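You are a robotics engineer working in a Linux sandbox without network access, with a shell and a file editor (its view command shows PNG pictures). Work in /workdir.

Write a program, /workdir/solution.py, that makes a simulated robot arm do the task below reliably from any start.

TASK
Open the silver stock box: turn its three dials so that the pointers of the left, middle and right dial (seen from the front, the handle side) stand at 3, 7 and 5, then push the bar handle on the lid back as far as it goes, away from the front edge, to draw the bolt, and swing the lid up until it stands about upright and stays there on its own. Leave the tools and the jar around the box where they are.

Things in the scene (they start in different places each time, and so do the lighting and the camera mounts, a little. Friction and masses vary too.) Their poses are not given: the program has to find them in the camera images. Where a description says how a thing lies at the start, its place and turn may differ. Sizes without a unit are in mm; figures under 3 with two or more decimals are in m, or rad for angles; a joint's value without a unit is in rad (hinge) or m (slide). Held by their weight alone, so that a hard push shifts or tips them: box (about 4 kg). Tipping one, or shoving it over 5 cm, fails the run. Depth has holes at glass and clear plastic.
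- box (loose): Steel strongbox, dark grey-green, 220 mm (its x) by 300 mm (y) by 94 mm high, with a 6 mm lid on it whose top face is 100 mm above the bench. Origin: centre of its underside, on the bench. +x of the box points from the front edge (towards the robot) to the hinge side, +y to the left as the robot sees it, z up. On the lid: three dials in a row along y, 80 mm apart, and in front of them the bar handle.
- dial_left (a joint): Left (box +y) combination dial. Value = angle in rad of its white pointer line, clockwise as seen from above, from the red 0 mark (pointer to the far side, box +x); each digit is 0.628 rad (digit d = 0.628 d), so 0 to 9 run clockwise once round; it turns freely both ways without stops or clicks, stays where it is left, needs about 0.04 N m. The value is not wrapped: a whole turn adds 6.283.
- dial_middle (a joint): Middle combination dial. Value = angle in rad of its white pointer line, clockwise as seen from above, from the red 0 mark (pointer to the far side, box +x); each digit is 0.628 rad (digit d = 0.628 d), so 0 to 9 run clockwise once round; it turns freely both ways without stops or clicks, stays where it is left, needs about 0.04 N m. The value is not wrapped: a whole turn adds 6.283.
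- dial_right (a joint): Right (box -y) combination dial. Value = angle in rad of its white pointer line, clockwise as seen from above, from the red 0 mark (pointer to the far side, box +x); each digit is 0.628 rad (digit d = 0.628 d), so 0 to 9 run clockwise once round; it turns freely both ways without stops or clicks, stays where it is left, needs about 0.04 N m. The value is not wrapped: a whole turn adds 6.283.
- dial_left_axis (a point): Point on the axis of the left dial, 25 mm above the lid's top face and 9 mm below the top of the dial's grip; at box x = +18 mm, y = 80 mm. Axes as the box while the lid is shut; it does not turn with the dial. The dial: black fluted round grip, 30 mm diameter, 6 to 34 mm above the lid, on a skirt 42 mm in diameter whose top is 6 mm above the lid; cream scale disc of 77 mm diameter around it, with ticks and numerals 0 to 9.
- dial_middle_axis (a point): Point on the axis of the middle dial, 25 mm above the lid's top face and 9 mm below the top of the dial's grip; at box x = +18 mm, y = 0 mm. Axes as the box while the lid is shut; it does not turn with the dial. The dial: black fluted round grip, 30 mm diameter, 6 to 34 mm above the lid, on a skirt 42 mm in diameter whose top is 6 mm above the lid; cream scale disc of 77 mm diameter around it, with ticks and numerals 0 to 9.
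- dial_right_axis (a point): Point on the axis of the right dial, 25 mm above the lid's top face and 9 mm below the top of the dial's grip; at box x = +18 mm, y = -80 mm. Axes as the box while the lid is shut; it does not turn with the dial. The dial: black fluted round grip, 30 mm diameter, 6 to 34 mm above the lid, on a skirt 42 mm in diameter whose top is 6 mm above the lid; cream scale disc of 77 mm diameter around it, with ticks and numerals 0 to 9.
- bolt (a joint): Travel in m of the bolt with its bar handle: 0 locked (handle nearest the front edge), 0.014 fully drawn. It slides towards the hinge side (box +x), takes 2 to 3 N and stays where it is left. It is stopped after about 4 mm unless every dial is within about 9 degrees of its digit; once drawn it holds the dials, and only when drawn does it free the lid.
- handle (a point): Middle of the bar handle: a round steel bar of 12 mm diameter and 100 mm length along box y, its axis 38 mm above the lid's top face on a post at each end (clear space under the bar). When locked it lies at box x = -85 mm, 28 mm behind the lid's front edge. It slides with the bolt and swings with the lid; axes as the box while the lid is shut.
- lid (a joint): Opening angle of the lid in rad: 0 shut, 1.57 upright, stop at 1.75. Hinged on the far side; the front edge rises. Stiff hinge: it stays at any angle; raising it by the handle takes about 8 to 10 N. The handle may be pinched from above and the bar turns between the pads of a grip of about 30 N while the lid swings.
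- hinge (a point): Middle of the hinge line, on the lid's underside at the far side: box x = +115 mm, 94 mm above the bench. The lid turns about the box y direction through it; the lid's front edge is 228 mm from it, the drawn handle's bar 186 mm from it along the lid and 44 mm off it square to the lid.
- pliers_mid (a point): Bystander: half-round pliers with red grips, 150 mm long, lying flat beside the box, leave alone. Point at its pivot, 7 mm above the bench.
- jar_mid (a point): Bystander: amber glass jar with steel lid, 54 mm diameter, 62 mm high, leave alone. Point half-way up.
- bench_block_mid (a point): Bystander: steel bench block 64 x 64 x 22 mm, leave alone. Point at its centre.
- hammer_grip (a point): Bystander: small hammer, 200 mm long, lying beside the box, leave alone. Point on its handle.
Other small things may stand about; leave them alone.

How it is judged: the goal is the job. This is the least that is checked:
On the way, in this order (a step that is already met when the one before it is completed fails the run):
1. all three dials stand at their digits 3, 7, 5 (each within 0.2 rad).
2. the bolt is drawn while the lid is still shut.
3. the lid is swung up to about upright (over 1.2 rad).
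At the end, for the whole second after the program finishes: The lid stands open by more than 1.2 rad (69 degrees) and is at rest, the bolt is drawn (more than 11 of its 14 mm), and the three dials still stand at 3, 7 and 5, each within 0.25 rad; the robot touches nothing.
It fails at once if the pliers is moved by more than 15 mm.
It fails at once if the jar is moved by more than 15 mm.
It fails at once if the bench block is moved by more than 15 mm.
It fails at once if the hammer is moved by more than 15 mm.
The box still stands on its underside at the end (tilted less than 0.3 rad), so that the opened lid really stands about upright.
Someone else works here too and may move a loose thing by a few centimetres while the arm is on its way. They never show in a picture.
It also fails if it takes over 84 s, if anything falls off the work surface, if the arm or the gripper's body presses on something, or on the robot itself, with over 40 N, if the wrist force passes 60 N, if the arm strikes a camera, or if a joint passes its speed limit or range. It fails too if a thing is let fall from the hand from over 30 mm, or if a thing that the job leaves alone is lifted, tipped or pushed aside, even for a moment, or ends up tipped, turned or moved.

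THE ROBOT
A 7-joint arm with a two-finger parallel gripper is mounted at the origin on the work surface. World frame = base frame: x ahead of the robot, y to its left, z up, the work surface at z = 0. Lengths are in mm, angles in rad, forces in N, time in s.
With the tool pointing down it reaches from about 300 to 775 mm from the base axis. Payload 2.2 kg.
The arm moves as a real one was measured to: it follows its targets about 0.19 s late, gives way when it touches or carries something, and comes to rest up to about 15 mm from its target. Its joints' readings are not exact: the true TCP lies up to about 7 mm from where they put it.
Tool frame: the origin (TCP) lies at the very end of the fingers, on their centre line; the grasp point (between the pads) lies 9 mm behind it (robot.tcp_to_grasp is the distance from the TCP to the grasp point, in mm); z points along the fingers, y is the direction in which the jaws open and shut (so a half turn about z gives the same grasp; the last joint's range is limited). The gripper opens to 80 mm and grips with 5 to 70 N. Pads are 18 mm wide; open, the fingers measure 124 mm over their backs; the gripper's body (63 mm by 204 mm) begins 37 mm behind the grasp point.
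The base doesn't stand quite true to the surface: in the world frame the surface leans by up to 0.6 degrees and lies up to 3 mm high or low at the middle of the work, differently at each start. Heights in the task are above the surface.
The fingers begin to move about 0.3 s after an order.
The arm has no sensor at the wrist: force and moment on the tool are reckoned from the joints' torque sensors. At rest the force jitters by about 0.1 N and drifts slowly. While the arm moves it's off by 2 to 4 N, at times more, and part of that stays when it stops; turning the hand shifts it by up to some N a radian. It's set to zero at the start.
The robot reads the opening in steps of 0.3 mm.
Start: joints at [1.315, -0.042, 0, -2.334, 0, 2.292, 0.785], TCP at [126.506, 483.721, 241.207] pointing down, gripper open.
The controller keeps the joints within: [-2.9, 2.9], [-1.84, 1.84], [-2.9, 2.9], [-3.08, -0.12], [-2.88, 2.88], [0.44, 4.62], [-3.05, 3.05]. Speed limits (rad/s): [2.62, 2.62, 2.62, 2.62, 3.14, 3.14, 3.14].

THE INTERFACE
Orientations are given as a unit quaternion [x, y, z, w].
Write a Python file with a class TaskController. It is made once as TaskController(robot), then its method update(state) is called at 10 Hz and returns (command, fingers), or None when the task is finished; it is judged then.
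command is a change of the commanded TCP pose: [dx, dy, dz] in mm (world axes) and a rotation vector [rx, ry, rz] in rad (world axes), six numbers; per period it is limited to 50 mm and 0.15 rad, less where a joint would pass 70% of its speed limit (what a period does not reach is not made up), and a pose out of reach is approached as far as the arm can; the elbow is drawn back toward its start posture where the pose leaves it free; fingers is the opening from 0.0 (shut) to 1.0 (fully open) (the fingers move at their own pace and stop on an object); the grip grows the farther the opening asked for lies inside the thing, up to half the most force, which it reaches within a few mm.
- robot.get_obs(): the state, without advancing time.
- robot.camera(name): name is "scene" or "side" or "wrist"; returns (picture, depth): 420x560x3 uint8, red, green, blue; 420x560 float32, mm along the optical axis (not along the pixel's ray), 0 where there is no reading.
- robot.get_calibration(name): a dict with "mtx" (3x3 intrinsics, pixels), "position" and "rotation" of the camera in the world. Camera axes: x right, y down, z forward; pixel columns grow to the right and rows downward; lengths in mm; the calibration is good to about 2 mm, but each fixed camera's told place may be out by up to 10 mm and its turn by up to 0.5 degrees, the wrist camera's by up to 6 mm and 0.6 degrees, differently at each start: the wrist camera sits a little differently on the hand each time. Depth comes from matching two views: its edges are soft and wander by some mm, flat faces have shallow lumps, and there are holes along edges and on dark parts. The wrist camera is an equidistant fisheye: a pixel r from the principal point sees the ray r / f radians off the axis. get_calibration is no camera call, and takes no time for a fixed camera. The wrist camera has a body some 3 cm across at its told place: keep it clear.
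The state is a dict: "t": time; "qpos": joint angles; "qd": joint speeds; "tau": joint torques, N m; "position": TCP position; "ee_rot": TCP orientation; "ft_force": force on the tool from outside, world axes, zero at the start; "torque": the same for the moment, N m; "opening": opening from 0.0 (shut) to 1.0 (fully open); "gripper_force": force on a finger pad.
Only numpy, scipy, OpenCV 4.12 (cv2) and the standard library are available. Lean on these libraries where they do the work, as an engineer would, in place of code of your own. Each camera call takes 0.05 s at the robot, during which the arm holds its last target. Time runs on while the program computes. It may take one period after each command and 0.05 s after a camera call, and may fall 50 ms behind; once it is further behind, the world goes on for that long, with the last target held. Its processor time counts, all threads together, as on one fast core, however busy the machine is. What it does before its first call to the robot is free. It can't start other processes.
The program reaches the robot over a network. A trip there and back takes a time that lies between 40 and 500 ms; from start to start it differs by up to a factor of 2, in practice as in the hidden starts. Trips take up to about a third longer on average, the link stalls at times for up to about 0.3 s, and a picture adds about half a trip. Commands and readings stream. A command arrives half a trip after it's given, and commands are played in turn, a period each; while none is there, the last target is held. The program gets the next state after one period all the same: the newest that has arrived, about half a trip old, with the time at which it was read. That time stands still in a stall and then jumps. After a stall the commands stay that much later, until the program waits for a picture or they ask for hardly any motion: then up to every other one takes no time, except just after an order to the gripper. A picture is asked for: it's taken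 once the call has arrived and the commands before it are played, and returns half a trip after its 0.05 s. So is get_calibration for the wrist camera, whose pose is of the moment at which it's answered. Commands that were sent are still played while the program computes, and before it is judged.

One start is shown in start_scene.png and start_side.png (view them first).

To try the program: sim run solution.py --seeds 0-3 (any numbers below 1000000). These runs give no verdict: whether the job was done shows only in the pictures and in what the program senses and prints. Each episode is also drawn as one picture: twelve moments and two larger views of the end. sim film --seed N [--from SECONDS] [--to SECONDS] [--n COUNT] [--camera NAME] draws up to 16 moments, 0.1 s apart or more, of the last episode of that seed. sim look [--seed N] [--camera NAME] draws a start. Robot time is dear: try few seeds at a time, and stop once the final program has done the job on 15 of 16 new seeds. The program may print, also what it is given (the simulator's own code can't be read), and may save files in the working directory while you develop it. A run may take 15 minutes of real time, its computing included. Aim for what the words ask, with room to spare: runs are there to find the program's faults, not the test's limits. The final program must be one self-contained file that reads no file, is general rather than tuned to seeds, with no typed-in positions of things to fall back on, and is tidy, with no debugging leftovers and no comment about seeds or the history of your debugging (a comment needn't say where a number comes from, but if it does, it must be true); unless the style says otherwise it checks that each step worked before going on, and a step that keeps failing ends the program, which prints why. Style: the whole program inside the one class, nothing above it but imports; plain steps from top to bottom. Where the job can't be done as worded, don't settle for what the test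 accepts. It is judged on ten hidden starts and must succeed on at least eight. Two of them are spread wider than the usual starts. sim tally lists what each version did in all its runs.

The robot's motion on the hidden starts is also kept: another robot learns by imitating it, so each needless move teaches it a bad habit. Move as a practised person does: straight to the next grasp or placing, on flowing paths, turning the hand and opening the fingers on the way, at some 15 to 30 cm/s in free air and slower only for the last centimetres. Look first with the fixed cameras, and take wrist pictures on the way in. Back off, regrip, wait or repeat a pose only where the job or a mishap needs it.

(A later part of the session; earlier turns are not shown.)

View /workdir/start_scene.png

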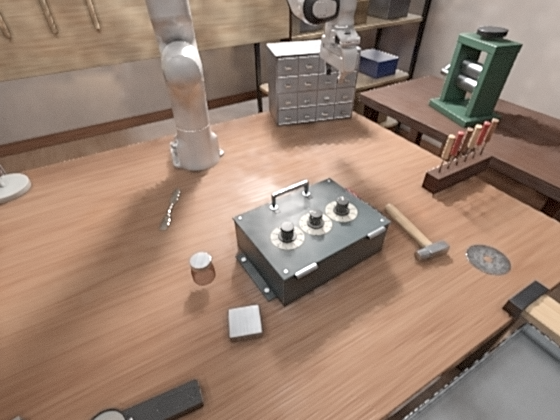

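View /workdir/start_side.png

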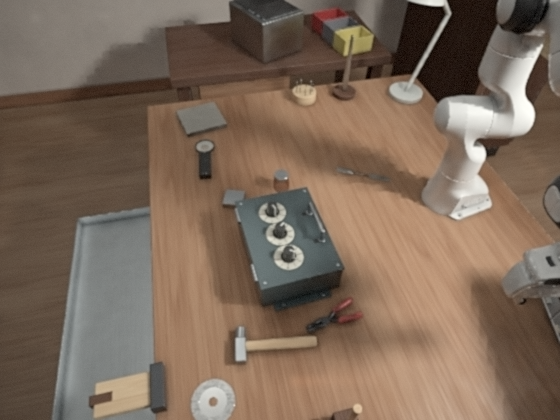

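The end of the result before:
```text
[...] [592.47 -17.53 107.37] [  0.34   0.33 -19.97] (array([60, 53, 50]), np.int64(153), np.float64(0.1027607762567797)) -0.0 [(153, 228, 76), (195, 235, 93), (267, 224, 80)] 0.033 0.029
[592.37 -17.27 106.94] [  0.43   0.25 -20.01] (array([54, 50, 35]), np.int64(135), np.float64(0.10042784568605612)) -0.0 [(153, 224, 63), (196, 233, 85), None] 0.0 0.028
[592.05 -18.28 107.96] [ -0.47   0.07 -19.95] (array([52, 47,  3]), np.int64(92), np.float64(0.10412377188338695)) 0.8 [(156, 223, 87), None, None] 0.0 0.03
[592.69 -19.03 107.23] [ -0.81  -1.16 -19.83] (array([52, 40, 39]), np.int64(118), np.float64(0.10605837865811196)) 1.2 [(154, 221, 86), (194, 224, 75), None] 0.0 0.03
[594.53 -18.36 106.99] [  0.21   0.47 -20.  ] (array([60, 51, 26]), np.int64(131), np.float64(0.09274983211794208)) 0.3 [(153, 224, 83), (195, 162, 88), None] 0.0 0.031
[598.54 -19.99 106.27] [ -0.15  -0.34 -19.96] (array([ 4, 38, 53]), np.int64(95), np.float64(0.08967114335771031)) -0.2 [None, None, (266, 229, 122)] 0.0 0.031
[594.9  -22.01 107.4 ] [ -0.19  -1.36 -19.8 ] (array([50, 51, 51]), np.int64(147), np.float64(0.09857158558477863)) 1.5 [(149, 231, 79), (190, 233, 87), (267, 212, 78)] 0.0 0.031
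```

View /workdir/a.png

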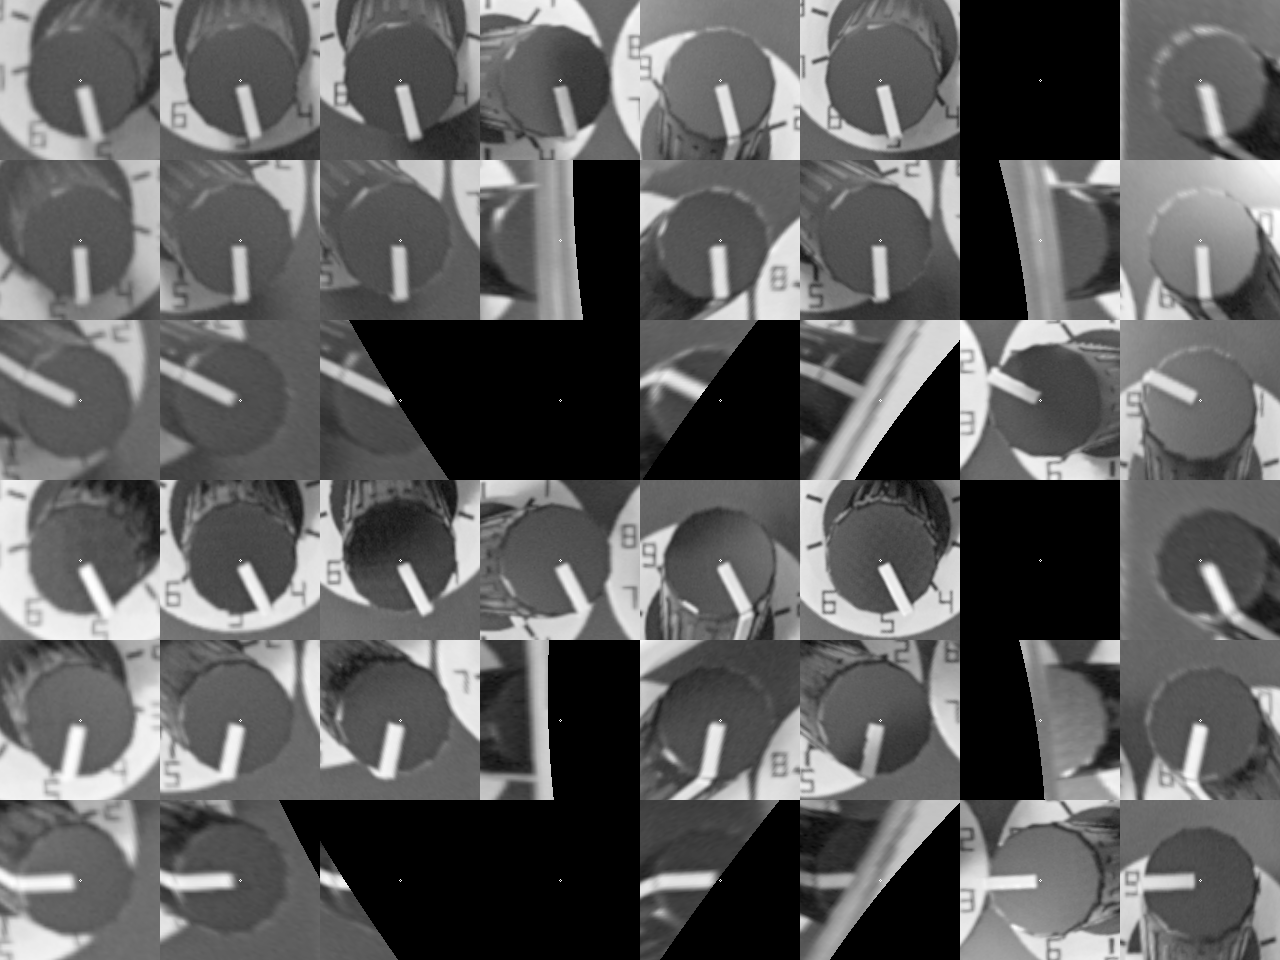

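```bash
cd /workdir; cat > solution.py <<'E'
import cv2
import numpy as np
from scipy.ndimage import gaussian_filter1d, map_coordinates
from scipy.optimize import least_squares
from scipy.spatial.transform import Rotation


class TaskController:
    """Sets the three dials of the stock box, draws its bolt and swings its lid up.

    Lengths are in mm. The lid frame has the box's axes and its origin in the middle of the
    shut lid's top face. A hand pose is [x, y, z, yaw, lean]: the TCP in the world, the hand's
    turn about the vertical (not wrapped) and its lean about the hinge direction.
    """

    PERIOD = 0.1

    # The box, in the lid frame.
    DIAL_NAMES = ("left", "middle", "right")
    DIALS = np.array([[18.0, 80.0, 0.0], [18.0, 0.0, 0.0], [18.0, -80.0, 0.0]])
    CODE = np.array([3, 7, 5]) * np.pi / 5
    DISC_RADIUS = 38.5
    KNOB_TOP = 34.0
    KNOB_WIDTH = 30.0
    BAR = np.array([-85.0, 0.0, 38.0])
    BAR_WIDTH = 12.0
    BOLT_TRAVEL = 14.0
    HINGE = np.array([115.0, 0.0, -6.0])

    # The arm: modified Denavit-Hartenberg rows (a, d, alpha in quarter turns).
    LINKS = ((0, 333, 0), (0, 0, -1), (0, 316, 1), (82.5, 0, 1), (-82.5, 384, -1), (0, 0, 1), (88, 0, 1))
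    TOOL_LENGTH = 219.2
    WRIST_REACH = 700.0  # shoulder to wrist, with the elbow still bent
    YAW_RANGE = (-1.9, 3.4)  # hand yaw from the radial direction
    STICTION = np.array([0.0, 0.004, 0.0, 0.013, 0.0, 0.023, 0.008])  # how far joints stop short
    JAW_SPAN = 80.0

    # The motion.
    TRAVEL_SPEED = 270.0
    TURN_SPEED = 1.35
    KNOB_GRIP_HEIGHT = 16.0  # TCP over the lid
    HOP_HEIGHT = 52.0
    KNOB_JAWS = 52.0
    BAR_JAWS = 44.0
    BAR_DEPTH = 10.0  # bar's axis behind the TCP
    UPRIGHT = 1.55
    MAX_LID_TO_HAND = 1.3  # beyond this the lid's edge comes near the gripper's body

    def __init__(self, robot):
        self.robot = robot
        self.steps = self.job()

    def update(self, state):
        self.state = state
        try:
            return next(self.steps, None)
        except RuntimeError as reason:
            print(f"Stopped: {reason}")
            return None

    # ------------------------------------------------------------------ the job

    def job(self):
        self.take_stock()
        self.find_box()
        yield from self.survey()
        yield from self.set_dials()
        yield from self.grip_bar(0.0)
        yield from self.draw_bolt()
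        yield from self.open_lid()

    def take_stock(self):
        """Notes where the hand is and how the wrist camera is said to sit on it."""
        position, rot = self.state["position"], Rotation.from_quat(self.state["ee_rot"])
        ahead = rot.apply([1, 0, 0])
        self.pose = np.r_[position, np.arctan2(ahead[1], ahead[0]), 0.0]
        self.sent = (position, rot)
        self.slack = np.zeros(7)
        self.jaws = self.JAW_SPAN
        camera = self.robot.get_calibration("wrist")
        self.mtx = camera["mtx"]
        self.mount_pos = rot.inv().apply(camera["position"] - position)
        self.mount_rot = rot.inv() * Rotation.from_quat(camera["rotation"])
        self.mount_checked = False
        self.twist = 0.0  # true hand yaw less its reading
        self.last_look = None

    def survey(self):
        """Goes over the dials, finds the box with the wrist camera and reads the pointers."""
        for _ in range(3):
            self.jaws = self.KNOB_JAWS
            over = self.hand_pose(self.in_world([18, 50, 95]), self.box_yaw() - self.twist)
            yield from self.glide(self.leg(over - self.pose))
            if (yield from self.look(search=True)):
                self.pointers = np.array([self.read_pointer(dial) for dial in range(3)])
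                if not np.isnan(self.pointers).any():
                    return
            else:
                self.find_box()
        raise RuntimeError("the dials cannot be read")

    def set_dials(self):
        """Sets the dials, and checks all three on the way to the handle."""
        for attempt in range(3):
            for dial in range(3):
                if abs(self.dial_error(dial)) > (0.06 if attempt == 0 else 0.1):
                    yield from self.grip_knob(dial)
                    yield from self.turn_knob(dial)
            yield from self.hop(self.hand_pose(self.in_world(self.BAR + [15, 0, 32]), self.bar_yaw()))
            if (yield from self.look(search=True)):
                readings = np.array([self.read_pointer(dial) for dial in range(3)])
                self.pointers = np.where(np.isnan(readings), self.pointers, readings)
            else:
                yield from self.survey()
            if all(abs(self.dial_error(dial)) <= 0.1 for dial in range(3)):
                return
        raise RuntimeError("the dials do not stay at their digits")

    def grip_knob(self, dial):
        """Grips a knob with the hand turned so that the whole turn lies within the wrist's range."""
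        for _ in range(3):
            point = self.in_world(self.DIALS[dial] + [0, 0, self.KNOB_GRIP_HEIGHT])
            turn = -self.dial_error(dial)
            low, high = np.arctan2(point[1], point[0]) + np.array(self.YAW_RANGE)
            yaw = np.clip(self.pose[3], low - min(turn, 0), high - max(turn, 0))
            yield from self.hop(self.hand_pose(point, yaw))
            if (yield from self.close_on(self.KNOB_WIDTH)):
                return
            yield from self.let_go(self.KNOB_JAWS)
            yield from self.glide(self.leg([0, 0, 50, 0, 0]))
            yield from self.survey()
        raise RuntimeError(f"the {self.DIAL_NAMES[dial]} dial cannot be gripped")

    def turn_knob(self, dial):
        """Turns the held knob to its digit, checks the pointer and lets go."""
        for _ in range(4):
            yield from self.glide(self.leg([0, 0, 0, -self.dial_error(dial), 0]))
            self.pointers[dial] = self.CODE[dial]
            if (yield from self.look()):
                reading = self.read_pointer(dial)
                if not np.isnan(reading):
                    self.pointers[dial] = reading
            if abs(self.dial_error(dial)) < 0.07:
                yield from self.let_go(self.KNOB_JAWS)
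                return
        raise RuntimeError(f"the {self.DIAL_NAMES[dial]} dial does not follow the hand")

    def grip_bar(self, angle):
        """Pinches the bar from above."""
        for _ in range(3):
            self.jaws = self.BAR_JAWS
            yield from self.hop(self.hand_pose(self.in_world(self.BAR - [0, 0, self.BAR_DEPTH]), self.bar_yaw()))
            if (yield from self.close_on(self.BAR_WIDTH)):
                return
            yield from self.let_go(self.BAR_JAWS)
            yield from self.glide(self.leg([0, 0, 50, 0, 0]))
            yield from self.survey()
        raise RuntimeError("the handle cannot be gripped")

    def draw_bolt(self):
        """Pushes the bar back to its stop and measures how far it went on the lid."""
        push = self.BOLT_TRAVEL + 4
        for _ in range(3):
            yield from self.glide(self.leg(np.r_[self.lid_rot.apply([push, 0, 0]), 0, 0], seconds=0.7))
            yield from self.look()
            travel = self.in_lid(self.state["position"])[0] - self.BAR[0]
            if travel > self.BOLT_TRAVEL - 2:
                return
            push = 3
        raise RuntimeError(f"the bolt stops after {travel:.0f} mm")

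    def open_lid(self):
        """Carries the bar round the hinge, lets go and lifts the hand clear."""
        end = next((a for a in np.arange(self.UPRIGHT, 1.3, -0.01) if self.reaches(self.swing_pose(a, a))), 1.3)
        start, first = self.pose, self.swing_pose(0.0, end)
        for share in self.profile(3.2, 0.7):
            self.pose = self.swing_pose(share * end, end) + (start - first) * (1 - share)
            yield self.command()
        yield from self.wait(3)
        yield from self.let_go(self.BAR_WIDTH + 14)
        yield from self.glide(self.leg([0, 0, 60, 0, -self.pose[4]], seconds=0.9))
        yield from self.wait(3)
        angle = self.lid_angle()
        print(f"The lid stands at {np.degrees(angle):.0f} degrees.", end)

    # ------------------------------------------------------------------ geometry

    def in_world(self, point):
        return self.lid_pos + self.lid_rot.apply(point)

    def in_lid(self, point):
        return self.lid_rot.inv().apply(point - self.lid_pos)

    def box_yaw(self):
        return self.lid_rot.as_rotvec()[2]

    def dial_error(self, dial):
        """The shortest clockwise turn that brings a pointer to its digit."""
        return (self.CODE[dial] - self.pointers[dial] + np.pi) % (2 * np.pi) - np.pi

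    def bar_yaw(self):
        """The nearest hand yaw at which the jaws shut across the bar."""
        radial = np.arctan2(self.lid_pos[1], self.lid_pos[0])
        yaws = self.box_yaw() - self.twist + np.array([-np.pi / 2, np.pi / 2])
        return min(yaws[yaws - radial > self.YAW_RANGE[0]], key=lambda yaw: abs(yaw - self.pose[3]))

    @staticmethod
    def hand_pose(point, yaw, lean=0.0):
        return np.r_[point, yaw, lean]

    def hand_rotation(self, pose):
        hinge_axis = np.array([-np.sin(self.box_yaw()), np.cos(self.box_yaw()), 0])
        return Rotation.from_rotvec(pose[4] * hinge_axis) * Rotation.from_euler("xz", [np.pi, pose[3]])

    def swing_pose(self, angle, end):
        """The hand pose that holds the drawn bar at a lid angle, on the way to the angle `end`."""
        lean = max(end - self.MAX_LID_TO_HAND, 0) * (angle / end) ** 2
        drawn = self.BAR + [self.BOLT_TRAVEL + 2, 0, 0]
        bar = self.HINGE + Rotation.from_euler("y", angle).apply(drawn - self.HINGE)
        tip = bar + Rotation.from_euler("y", lean).apply([0, 0, -self.BAR_DEPTH])
        point = self.in_world(self.BAR) + Rotation.from_euler("z", self.box_yaw()).apply(tip - self.BAR)
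        return self.hand_pose(point, self.bar_yaw(), lean)

    def reaches(self, pose):
        axis = self.hand_rotation(pose).apply([0, 0, 1])
        flange = pose[:3] - self.TOOL_LENGTH * axis - [0, 0, self.LINKS[0][1]]
        along = flange @ axis
        across = np.linalg.norm(flange - along * axis) - self.LINKS[6][0]
        return np.hypot(along, across) < self.WRIST_REACH

    def jacobian(self):
        frame, axes, origins = np.eye(4), [], []
        for (a, d, quarters), q in zip(self.LINKS, self.state["qpos"]):
            link = np.eye(4)
            link[:3, :3] = Rotation.from_euler("XZ", [quarters * np.pi / 2, q]).as_matrix()
            link[:3, 3] = [a, 0, 0] + d * link[:3, 2]
            frame = frame @ link
            axes.append(frame[:3, 2])
            origins.append(frame[:3, 3])
        return np.hstack([np.cross(axes, self.state["position"] - np.array(origins)), axes]).T

    # ------------------------------------------------------------------ motion

    def command(self):
        """The command that takes the hand to self.pose, each joint led by what stiction holds back."""
        position, rot = self.pose[:3], self.hand_rotation(self.pose)
        step = np.r_[position - self.sent[0], (rot * self.sent[1].inv()).as_rotvec()]
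        jacobian = self.jacobian()
        slack = np.clip(self.slack + 6 * np.linalg.pinv(jacobian) @ step, -self.STICTION, self.STICTION)
        lead = jacobian @ slack
        position, rot = position + lead[:3], Rotation.from_rotvec(lead[3:]) * rot
        old = getattr(self, 'led', self.sent)
        self.sent, self.slack, self.led = (self.pose[:3], self.hand_rotation(self.pose)), slack, (position, rot)
        return np.r_[position - old[0], (rot * old[1].inv()).as_rotvec()], self.jaws / self.JAW_SPAN

    def profile(self, seconds, ramp):
        """The share of a move done after each period: it speeds up smoothly, cruises and slows."""
        times = np.arange(0.5, np.ceil(seconds / self.PERIOD - 1e-6)) * self.PERIOD
        edge = np.minimum(times, times[::-1]) / min(ramp, seconds / 2)
        speed = np.sin(np.minimum(edge, 1) * np.pi / 2) ** 2
        return np.cumsum(speed) / speed.sum()

    def duration(self, change):
        """The time that a change of pose takes at the usual speeds."""
        cruise = max(np.linalg.norm(change[:3]) / self.TRAVEL_SPEED, abs(change[3]) / self.TURN_SPEED)
        return cruise + np.clip(cruise + 0.2, 0.3, 0.5)

    def leg(self, change, seconds=None, start=0.0):
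        """One smooth change of pose, as its increments period by period."""
        shares = self.profile(seconds or self.duration(change), 0.5)
        return np.outer(np.r_[np.zeros(round(start / self.PERIOD)), np.diff(shares, prepend=0)], change)

    def glide(self, *legs):
        """Plays legs on top of each other, so that they blend into one flowing path."""
        for tick in range(max(map(len, legs))):
            self.pose = self.pose + sum(leg[tick] for leg in legs if tick < len(leg))
            yield self.command()

    def hop(self, target):
        """Moves to a pose in an arch that clears the knobs and ends straight down."""
        change = target - self.pose
        rise = max(self.lid_pos[2] + self.HOP_HEIGHT - self.pose[2], change[2], 0)
        across = change * [1, 1, 0, 0, 0]
        turn = change * [0, 0, 0, 1, 1]
        drop = rise - change[2]
        lead_in = 0.2 if rise > 5 else 0.0
        fall_time = 0.6 + drop / 150
        lead_out = 0.4 if drop > 5 else 0.0
        total = max(lead_in + self.duration(across) + lead_out, self.duration(turn) + 0.3, fall_time)
        yield from self.glide(
            self.leg([0, 0, rise, 0, 0], seconds=0.6),
            self.leg(across, seconds=total - lead_in - lead_out, start=lead_in),
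            self.leg(turn, seconds=total - 0.3, start=0.1),
            self.leg([0, 0, -drop, 0, 0], seconds=fall_time, start=total - fall_time),
        )

    def wait(self, periods):
        for _ in range(periods):
            yield self.command()

    def close_on(self, width):
        """Shuts the jaws. True if they hold something of that width at the planned height."""
        self.jaws = 0.0
        for _ in range(25):
            yield self.command()
            gap = self.state["opening"] * self.JAW_SPAN
            if gap < width + 4 and self.state["gripper_force"] > 10:
                break
        return abs(gap - width) < 4 and self.state["position"][2] < self.pose[2] + 7

    def let_go(self, gap):
        self.jaws = gap
        yield from self.wait(4)

    # ------------------------------------------------------------------ fixed cameras

    def point_cloud(self, name):
        _, depth = self.robot.camera(name)
        camera = self.robot.get_calibration(name)
        rows, cols = np.nonzero(depth)
        local = np.column_stack([cols, rows, np.ones(len(rows))]) @ np.linalg.inv(camera["mtx"]).T
        return Rotation.from_quat(camera["rotation"]).apply(local * depth[rows, cols, None]) + camera["position"]

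    def find_box(self):
        """Finds the lid as the rectangle of its size that lies 100 mm over the bench."""
        cell, corner = 3.0, np.array([150.0, -600.0])
        for name in ("side", "scene"):
            points = self.point_cloud(name)
            points = points[(abs(points[:, 0] - 600) < 450) & (abs(points[:, 1]) < 600)]
            bench = np.median(points[abs(points[:, 2]) < 30, 2])
            top = points[abs(points[:, 2] - bench - 100) < 10]
            plan = np.zeros((400, 300), np.uint8)
            cols, rows = ((top[:, :2] - corner) / cell).astype(int).T
            plan[rows, cols] = 1
            plan = cv2.morphologyEx(plan, cv2.MORPH_CLOSE, np.ones((3, 3)))
            plan = cv2.morphologyEx(plan, cv2.MORPH_OPEN, np.ones((5, 5)))
            for outline in cv2.findContours(plan, cv2.RETR_EXTERNAL, cv2.CHAIN_APPROX_NONE)[0]:
                centre, size, degrees = cv2.minAreaRect(outline)
                if np.allclose(np.sort(size) * cell, [230, 308], atol=30):
                    self.lid_pos = np.r_[corner + (np.array(centre) + 0.5) * cell, bench + 100]
                    radial = np.arctan2(self.lid_pos[1], self.lid_pos[0])
                    yaw = np.radians(degrees + 90 * (size[0] > size[1]))
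                    self.lid_rot = Rotation.from_euler("z", radial + (yaw - radial + np.pi / 2) % np.pi - np.pi / 2)
                    return
        raise RuntimeError("the fixed cameras do not show the box")

    def lid_angle(self):
        """The lid's opening angle: the direction from the hinge in which most points lie."""
        points = self.in_lid(self.point_cloud("scene")) - self.HINGE
        radius = np.hypot(points[:, 0], points[:, 2])
        near = (abs(points[:, 1]) < 140) & (radius > 120) & (radius < 220)
        angles = np.arctan2(points[near, 2], -points[near, 0]) - 6 / radius[near]
        raised = angles[(angles > 0.3) & (angles < 1.9)]
        counts, edges = np.histogram(raised, np.arange(0.3, 1.9, 0.01))
        return edges[np.argmax(gaussian_filter1d(counts.astype(float), 2))]

    # ------------------------------------------------------------------ wrist camera

    def look(self, search=False):
        """Takes a wrist picture and fits the lid's pose to it. False if the discs are not found."""
        yield from self.wait(2)
        picture, depth = self.robot.camera("wrist")
        self.state = self.robot.get_obs()
        if not self.mount_checked:
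            self.check_mount(depth)
        self.red = picture[..., 0].astype(np.float32)
        self.depth = np.where(depth > 0, depth, np.nan)
        hand = Rotation.from_quat(self.state["ee_rot"]) * Rotation.from_euler("z", -self.twist)
        self.cam_pos = self.state["position"] + hand.apply(self.mount_pos)
        self.cam_rot = hand * self.mount_rot
        before = self.lid_pos, self.lid_rot
        if search:
            self.match_discs()
        if not self.fit_discs():
            self.lid_pos, self.lid_rot = before
            return False
        self.learn_twist(*before)
        return True

    def check_mount(self, depth):
        """Corrects the camera's place on the hand by where it sees the faces of the finger pads."""
        rows, cols = np.nonzero((depth > 0) & (depth < 140))
        slope = (np.column_stack([cols, rows]) - self.mtx[:2, 2]) / self.mtx[0, 0]
        angle = np.linalg.norm(slope, axis=1, keepdims=True)
        local = np.hstack([slope * np.sinc(angle / np.pi) / np.cos(angle), np.ones_like(angle)])
        points = self.mount_rot.apply(local * depth[rows, cols, None]) + self.mount_pos
        points = points[(abs(points[:, 0]) < 18) & (points[:, 2] > -26) & (points[:, 2] < 8)]
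        y = points[:, 1]
        if min((y > 0).sum(), (y < 0).sum()) < 200:
            raise RuntimeError("the wrist camera does not show the fingertips")
        middle = (np.percentile(y[y > 0], 4) + np.percentile(y[y < 0], 96)) / 2
        pads = points[abs(abs(y - middle) - self.state["opening"] * self.JAW_SPAN / 2 - 4) < 3]
        bins = np.arange(-30, 30, 0.1)
        side, back = (bins[np.argmax(gaussian_filter1d(1.0 * np.histogram(pads[:, axis], bins)[0], 5))] for axis in (0, 2))
        self.mount_pos = self.mount_pos - [side - 8.7, middle, back + 18.0]
        self.mount_checked = True

    def learn_twist(self, old_pos, old_rot):
        """Finds the error of the hand's yaw reading from how the box seems to move between looks."""
        here = self.state["position"]
        shift = self.lid_pos - old_pos
        change = 0.0
        if self.last_look is None:
            if np.linalg.norm(shift[:2]) < 22:
                change = np.clip((old_rot * self.lid_rot.inv()).as_rotvec()[2], -0.05, 0.05)
        else:
            way = (here - self.last_look)[:2]
            if np.linalg.norm(shift[:2]) < 8:
                change = (way[1] * shift[0] - way[0] * shift[1]) / -(way @ way + 80 ** 2)
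        turn = Rotation.from_euler("z", change)
        self.lid_pos, self.lid_rot = here + turn.apply(self.lid_pos - here), turn * self.lid_rot
        self.cam_pos, self.cam_rot = here + turn.apply(self.cam_pos - here), turn * self.cam_rot
        self.twist += change
        self.last_look = here

    def in_camera(self, points):
        return (points @ self.lid_rot.as_matrix().T + self.lid_pos - self.cam_pos) @ self.cam_rot.as_matrix()

    def sample(self, image, points):
        """The wrist image's values at points of the lid frame; NaN outside the picture."""
        local = self.in_camera(points)
        off_axis = np.linalg.norm(local[..., :2], axis=-1, keepdims=True) + 1e-9
        pixels = local[..., :2] / off_axis * np.arctan2(off_axis, local[..., 2:]) * self.mtx[0, 0] + self.mtx[:2, 2]
        return map_coordinates(image, [pixels[..., 1], pixels[..., 0]], order=1, cval=np.nan)

    def hidden(self, points):
        """Which points of the lid frame are not at the depth that the camera reads there."""
        return abs(self.sample(self.depth, points) - self.in_camera(points)[..., 2]) > 20

    def match_discs(self):
        """Searches a plan view of the lid for the row of three bright rings."""
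        x, y = np.mgrid[-120:121:2, -200:201:2]
        plan = self.sample(self.red, np.dstack([x, y, 0 * x]) + self.DIALS[1])
        plan = np.nan_to_num(plan, nan=np.nanmedian(plan))
        x, y = np.mgrid[-60:61:2, -130:131:2]
        matches = []
        for turn in np.arange(-0.3, 0.31, 0.05):
            radius = np.min([np.hypot(x + d * np.sin(turn), y - d * np.cos(turn)) for d in self.DIALS[:, 1]], axis=0)
            rings = ((radius > 21) & (radius < self.DISC_RADIUS)).astype(np.float32)
            _, score, _, (col, row) = cv2.minMaxLoc(cv2.matchTemplate(plan, rings, cv2.TM_CCOEFF_NORMED))
            matches.append((score, turn, 2 * row - 60, 2 * col - 70))
        _, turn, dx, dy = max(matches)
        middle = self.in_world(self.DIALS[1] + [dx, dy, 0])
        self.lid_rot = self.lid_rot * Rotation.from_euler("z", turn)
        self.lid_pos = middle - self.lid_rot.apply(self.DIALS[1])

    def fit_discs(self):
        """Fits the lid's pose to the rims of the scale discs. True if enough of them agree."""
        angles = np.linspace(0, 2 * np.pi, 60, endpoint=False)
        outward = np.tile(np.column_stack([np.cos(angles), np.sin(angles), 0 * angles]), (3, 1))
        centres = np.repeat(self.DIALS, len(angles), axis=0)
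        for span in (7.0, 3.0, 1.5):
            radii = self.DISC_RADIUS + np.arange(-span - 1, span + 1, 0.1)
            profiles = self.sample(self.red, centres[:, None] + outward[:, None] * radii[:, None])
            fall = -gaussian_filter1d(profiles, 4, axis=1, order=1)[:, 10:-10]
            rim = centres + outward * radii[10 + np.argmax(fall, axis=1), None]
            good = (fall.max(axis=1) > 2.0) & ~self.hidden(rim)
            if good.sum() < 25:
                return False
            start = np.r_[self.lid_pos, self.lid_rot.as_rotvec()]
            sights = self.in_world(rim[good]) - self.cam_pos
            fit = least_squares(self.rim_misfit, start, args=(sights, centres[good], start[5]), loss="soft_l1",
                                f_scale=0.3, x_scale=[1, 1, 1, 0.01, 0.01, 0.01], max_nfev=12)
            self.lid_pos, self.lid_rot = fit.x[:3], Rotation.from_rotvec(fit.x[3:])
        agree = abs(fit.fun[:-3]) < 0.5
        return agree.sum() >= 25 and agree.mean() > 0.7

    def rim_misfit(self, lid, sights, centres, yaw):
        """How far sight lines miss their discs' rims, and a weak pull towards a level, unturned lid."""
        rot = Rotation.from_rotvec(lid[3:]).as_matrix()
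        eye, sights = (self.cam_pos - lid[:3]) @ rot, sights @ rot
        hits = eye - sights * eye[2] / sights[:, 2:]
        return np.r_[np.linalg.norm(hits - centres, axis=1) - self.DISC_RADIUS, 15 * lid[3:5], 5 * (lid[5] - yaw)]

    def read_pointer(self, dial):
        """The clockwise angle of the white line on top of a knob; NaN if it is not clearly seen."""
        top = self.DIALS[dial] + [0, 0, self.KNOB_TOP]
        radii, sideways = np.arange(3.5, 12.6, 0.5), np.arange(-3.5, 3.51, 0.25)
        angles = np.radians(np.arange(0, 360, 3))
        along = np.column_stack([np.cos(angles), -np.sin(angles), 0 * angles])
        across = np.cross(along, [0, 0, 1])
        spokes = top + along[:, None] * radii[:, None]
        line, left, right = (self.sample(self.red, spokes + side * across[:, None]) for side in (0, -3.2, 3.2))
        contrast = np.nan_to_num(line - np.maximum(left, right)).mean(axis=1)
        best = np.argmax(gaussian_filter1d(contrast, 1.5, mode="wrap"))
        strip = self.sample(self.red, spokes[best][:, None] + sideways[:, None] * across[best])
        if contrast[best] < 20 or np.isnan(strip).any() or self.hidden(spokes[best]).mean() > 0.3:
            return np.nan
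        ground = np.maximum(strip[:, :1], strip[:, -1:])
        weights = np.maximum(strip - (strip.max(axis=1, keepdims=True) + ground) / 2, 1e-6)
        middles = weights @ sideways / weights.sum(axis=1)
        slope = np.polyfit(np.r_[0, 0, radii], np.r_[0, 0, middles], 1)[0]
        return angles[best] + np.arctan(slope)
E
cat > dbg_tail.py <<'E'


import pickle, os
np.set_printoptions(precision=1,suppress=True,linewidth=200)
Base=TaskController
class TaskController(Base):
    def __init__(s,robot):
        s.log=[];s.pics=[];s.real=robot;outer=s
        class P:
            def __getattr__(p,n): return getattr(robot,n)
            def camera(p,n):
                r=robot.camera(n); outer.lastpic=r; return r
        Base.__init__(s,P())
    def update(s,st):
        r=Base.update(s,st)
        s.log.append((st,s.pose.copy(),s.jaws,None if r is None else r[0]))
        if r is None: pickle.dump((s.log,s.pics),open('logs/%s.pkl'%s.tag,'wb')); print('log',s.tag)
        return r
    def find_box(s):
        Base.find_box(s); print('box',s.lid_pos,round(np.degrees(s.box_yaw()),1))
        if not hasattr(s,'tag'): s.tag='%d_%d'%(s.lid_pos[0],s.lid_pos[1])
    def look(s,search=False):
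        p0=(s.lid_pos,s.lid_rot)
        ok=yield from Base.look(s,search)
        st=s.state
        s.pics.append(dict(pic=s.lastpic,p0=p0,st=st,**{k:getattr(s,k) for k in('cam_pos','cam_rot','lid_pos','lid_rot','mtx')}))
        print('%.1f look'%st['t'],ok,'shift',s.lid_pos-p0[0],'rot',np.degrees(s.lid_rot.as_rotvec()),'tw %.1f'%np.degrees(s.twist),'tcp',s.in_lid(st['position']),'err',st['position']-s.pose[:3],'F',st['ft_force'],'ptr',np.degrees((np.array([s.read_pointer(i) for i in range(3)])-s.CODE+np.pi)%(2*np.pi)-np.pi))
        return ok
    def close_on(s,w):
        ok=yield from Base.close_on(s,w); st=s.state
        print('%.1f close'%st['t'],ok,'gap %.1f'%(st['opening']*80),'gf %.0f'%st['gripper_force'],'err',st['position']-s.pose[:3],'F',st['ft_force'])
        return ok
E
mkdir -p logs; cat > go.sh <<'E'
cat solution.py dbg_tail.py > dbg.py; sim run dbg.py --seeds $1
E
cat > v6.py <<'E'
import pickle,glob,time,numpy as np
from solution import *
R=Rotation
np.set_printoptions(precision=1,suppress=True,linewidth=200)
for f in sorted(glob.glob('d1_*.pkl')):
    b,log,pics=pickle.load(open(f,'rb'))
    class Rb:
        tcp_to_grasp=8.8
        def camera(r,n): return r.p[0]
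        def get_calibration(r,n): return r.p[1]
        def get_obs(r): return r.p[2]
    r=Rb();r.p=pics[0];s=TaskController(r);s.state=r.p[2];s.take_stock()
    s.lid_pos=np.r_[b[:2],100];s.lid_rot=R.from_euler('z',b[2])
    for k,r.p in enumerate(pics[1:]):
        list(s.look(k in(0,7)))
        print(s.lid_pos,np.degrees(s.lid_rot.as_rotvec()),round(np.degrees(s.twist),2),np.degrees([s.read_pointer(i) for i in range(3)]))
E
python3 v6.py
```

```text
[549.3  43.9 105.4] [-0.2  1.5 -5.9] 2.7 [165.2 177.  293.9]
[549.7  44.5 105.1] [-0.3  1.2 -6. ] 2.52 [165.5 177.9 294.2]
[549.7  44.6 104.8] [-0.2  1.1 -6. ] 2.52 [165.8 178.8   nan]
[549.6  44.6 105.5] [-0.6  0.5 -5.9] 2.52 [168.3   nan   nan]
[549.5  43.8 104.7] [-0.7 -0.6 -5.9] 2.52 [166.2 178.3   nan]
[548.8  44.6 104.5] [-0.5  1.1 -6.3] 2.24 [165.3 178.1 295.4]
[548.6  43.7 104. ] [-0.4  0.4 -6.3] 2.21 [  nan   nan 297.5]
[548.9  44.4 104.3] [-0.3 -0.5 -6.5] 1.83 [163.5 175.7 296. ]
[595.6 -19.1 107.7] [  0.4   0.8 -17.5] 2.49 [153.  192.1 266.5]
[595.8 -18.8 107.2] [  0.4   0.3 -17.6] 2.41 [153.1 193.6 267.1]
[595.7 -18.7 106.7] [  0.5   0.2 -17.6] 2.41 [153.2 194.2   nan]
[595.2 -19.8 107.8] [ -0.4   0.1 -17.5] 2.4 [154.7   nan   nan]
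[595.8 -20.6 107.1] [ -0.8  -1.1 -17.4] 2.4 [153.1 192.4   nan]
[594.6 -18.9 106.9] [  0.2   0.5 -18.1] 1.85 [153.1 192.5   nan]
[595.4 -19.6 106.2] [ -0.1  -0.4 -17.5] 2.5 [  nan   nan 266.7]
[596.2 -19.2 107.2] [ -0.1  -1.4 -17.8] 1.99 [150.9 191.1 267.3]
```

```bash
cd /workdir; sh go.sh 0-1
```

```text
seed 0: ran (28.07 s)
  peaks (forces smoothed over 0.04 s; joint_speed as a share of its limit): {'wrist_N': 11.17, 'joint_speed': 0.38}
  printed:
    box [591.  -10.6 100. ] -17.1
    3.6 look True shift [ 5.6 -5.7  6.7] rot [  0.6   0.4 -17.2] tw 2.9 tcp [10.4 52.5 88.6] err [-0.3 -2.1  0.6] F [ 1.8 -4.3 -0.8] ptr [ 44.9 -59.   87.5]
    5.4 close True gap 29.0 gf 35 err [-3.1 -1.9 -7.5] F [-0.3 -7.3  1.2]
    6.9 look True shift [-0.3 -2.9  0.2] rot [  0.2   0.  -17. ] tw 2.5 tcp [16.4 77.8  8.5] err [-2.8 -4.2 -7.6] F [ 2.  -2.4 -6.6] ptr [1.2 nan nan]
    9.4 close True gap 29.0 gf 35 err [-1.1 -0.6 -3.5] F [-1.6 -6.9  2.9]
    11.2 look True shift [-0.7  0.4 -0.3] rot [  0.3  -0.  -17.9] tw 2.3 tcp [17.9 -0.2 13.3] err [-1.  -0.1 -3. ] F [ 1.8 -5.5 -4.1] ptr [ 0.2 -0.5 88.8]
    13.8 close True gap 29.0 gf 35 err [-1.3  0.3 -4. ] F [ 0.  -7.9  2. ]
    15.9 look True shift [-0.9 -1.1 -1.1] rot [ -0.    0.4 -17.6] tw 1.9 tcp [ 17.9 -81.6  12.5] err [-0.9 -2.5 -4.2] F [ 4.3 -2.2 -5.2] ptr [ nan -0.8  4.4]
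    16.6 look True shift [ 0.2 -0.1 -0.2] rot [ -0.3   0.3 -17.7] tw 1.9 tcp [ 18.  -81.6  12.3] err [-0.7 -2.6 -4.2] F [ 1.2 -0.4 -2.3] ptr [ nan -1.  -0.2]
    18.6 look True shift [-0.5 -0.7  1. ] rot [ -0.4  -0.5 -17.9] tw 2.3 tcp [-63.    1.4  67.3] err [ 5.7 -1.1 -2.7] F [-0.1 -0.6 -0.1] ptr [ 1.3 -0.4  nan]
    20.3 close True gap 10.9 gf 35 err [ 0.4 -2.6 -2.8] F [-0.2 -0.4  1.4]
    21.4 look True shift [ 1.4  1.5 -1. ] rot [ -0.2  -0.6 -17.7] tw 2.2 tcp [-71.3  -4.1  26.4] err [-4.1 -1.3 -2.8] F [-2.9  1.2 -1.1] ptr [ 1.7 -0.3  nan]
    The lid stands at 82 degrees. 1.46
    log 590_-10
seed 1: ran (27.97 s)
  peaks (forces smoothed over 0.04 s; joint_speed as a share of its limit): {'wrist_N': 11.77, 'joint_speed': 0.4}
  printed:
    box [547.3  49.8  99.3] -6.5
    3.2 look True shift [ 2.1 -3.3  5.5] rot [-0.2  1.2 -6.5] tw 2.1 tcp [14.8 49.2 90.9] err [ 0.6 -3.5  0.9] F [-3.5  1.7  0.4] ptr [ 56.9 -74.5 114.3]
    5.0 close True gap 29.0 gf 35 err [-2.  -1.1 -5.9] F [-4.9 -0.1  0.8]
    6.7 look True shift [ 0.2 -1.2 -0.7] rot [ 0.   0.3 -6.2] tw 2.0 tcp [17.2 78.9 10.1] err [-1.4 -2.1 -6. ] F [-0.3  0.1 -5.2] ptr [2.1 nan nan]
    9.2 close True gap 29.0 gf 35 err [-1.5 -1.9 -3.1] F [-1.7  0.3  0.7]
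    11.1 look True shift [-0.2 -0.4  0.2] rot [-0.3  0.8 -6.8] tw 2.0 tcp [16.1  0.3 13.1] err [-2.   0.  -2.8] F [-2.7  3.9 -3. ] ptr [ -0.8  -0.6 116.1]
    13.7 close True gap 29.0 gf 35 err [-1.6  0.3 -3.8] F [-7.   2.6  4.2]
    16.0 look True shift [-0.5 -0.8 -1.5] rot [-0.7  0.4 -6.4] tw 1.7 tcp [ 18.  -81.6  12.8] err [-0.3 -2.2 -3.9] F [ 0.9  0.2 -4.4] ptr [ nan -1.   5.8]
    16.8 look True shift [ 0.1 -0.1 -0.1] rot [-0.8  0.5 -6.5] tw 1.7 tcp [ 18.2 -81.6  12.8] err [-0.1 -2.3 -4. ] F [-1.8  1.1  1.2] ptr [ nan -1.2  0.5]
    18.7 look True shift [-0.5 -0.4  1.7] rot [-0.6 -0.1 -6.6] tw 2.0 tcp [-63.4   0.   66.3] err [ 5.3 -1.1 -2.7] F [ 0.8  0.9 -0.2] ptr [ 2.2 -0.6  nan]
    20.4 close True gap 10.9 gf 35 err [ 0.3 -2.6 -2.4] F [-0.6  0.7  1.3]
    21.4 look True shift [ 1.1  1.1 -0.9] rot [-0.4  0.  -6.4] tw 1.9 tcp [-71.4  -3.5  26.4] err [-3.7 -2.2 -2.4] F [-1.1  0.  -1.9] ptr [ 3.  -1.2  nan]
    The lid stands at 89 degrees. 1.55
    log 547_49
seed 0 drawn, picture: /workdir/pics/film_8_0.png
seed 1 drawn, picture: /workdir/pics/film_8_1.png
2 run
```

View /workdir/pics/film_8_0.png

```bash
cd /workdir; cat > v7.py <<'E'
import pickle,sys,cv2,numpy as np
np.set_printoptions(precision=1,suppress=True,linewidth=200)
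log,pics=pickle.load(open('logs/%s.pkl'%sys.argv[1],'rb'))
im=[p['pic'][0][...,::-1] for p in pics][:9]; im+=[im[0]*0]*(9-len(im))
cv2.imwrite('a.png',np.vstack([np.hstack(im[i:i+3]) for i in(0,3,6)]))
a,b=map(float,sys.argv[2:4])
for st,p,j,c in log:
    if a<=st['t']<=b: print('%.2f'%st['t'],p[:3],p[3:].round(2).tolist(),st['position'],'cmd',None if c is None else c[:3],'F',st['ft_force'],'gap %.1f'%(st['opening']*80),j,'q4 %.2f'%st['qpos'][3])
E
python3 v7.py 590_-10 2.5 30
```

View /workdir/a.png

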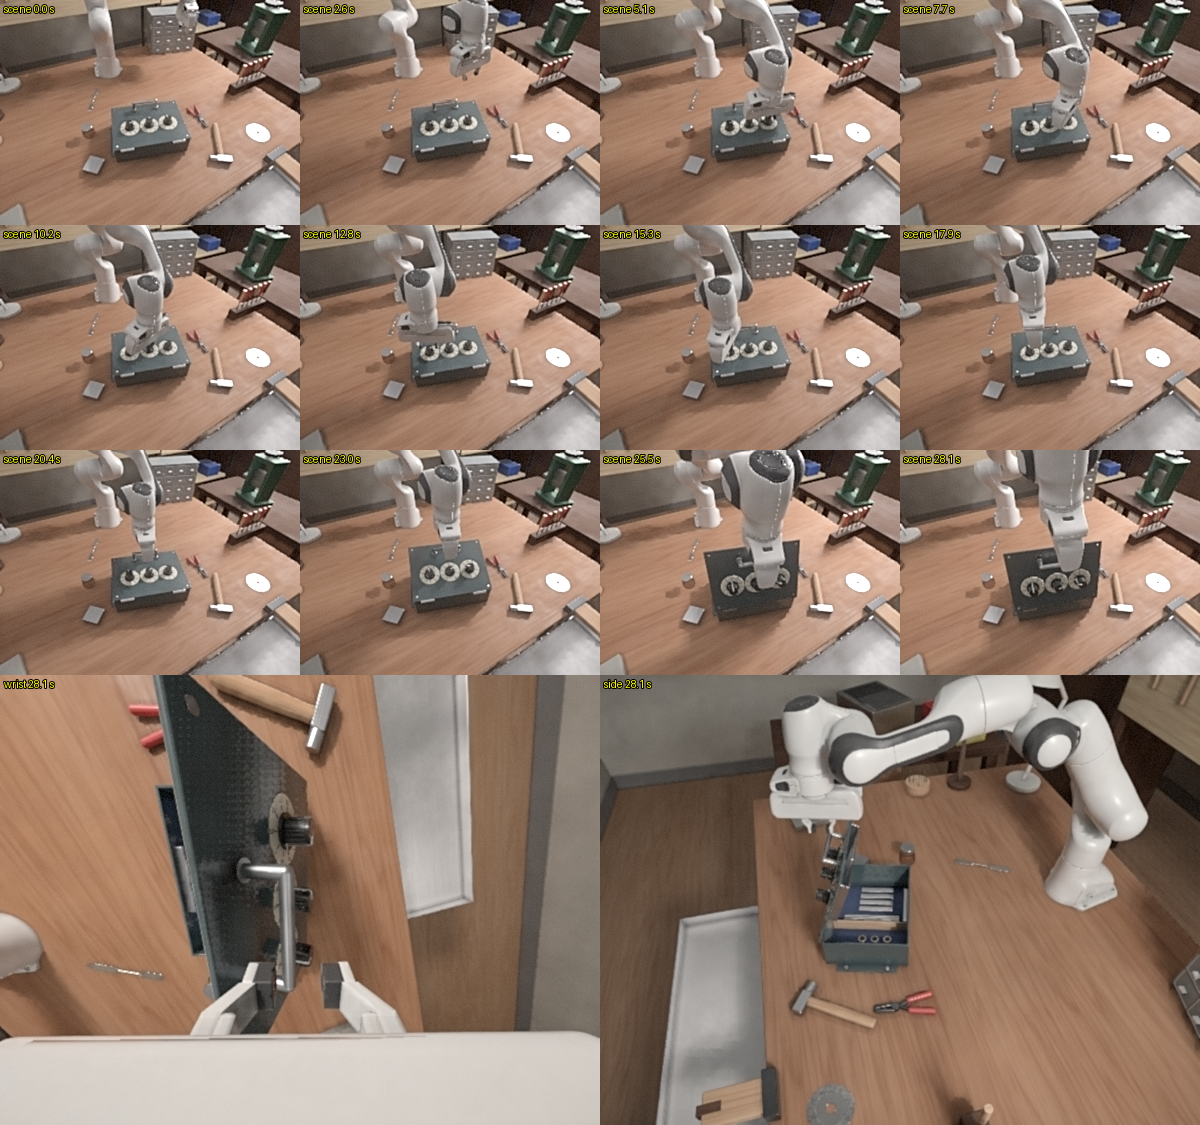

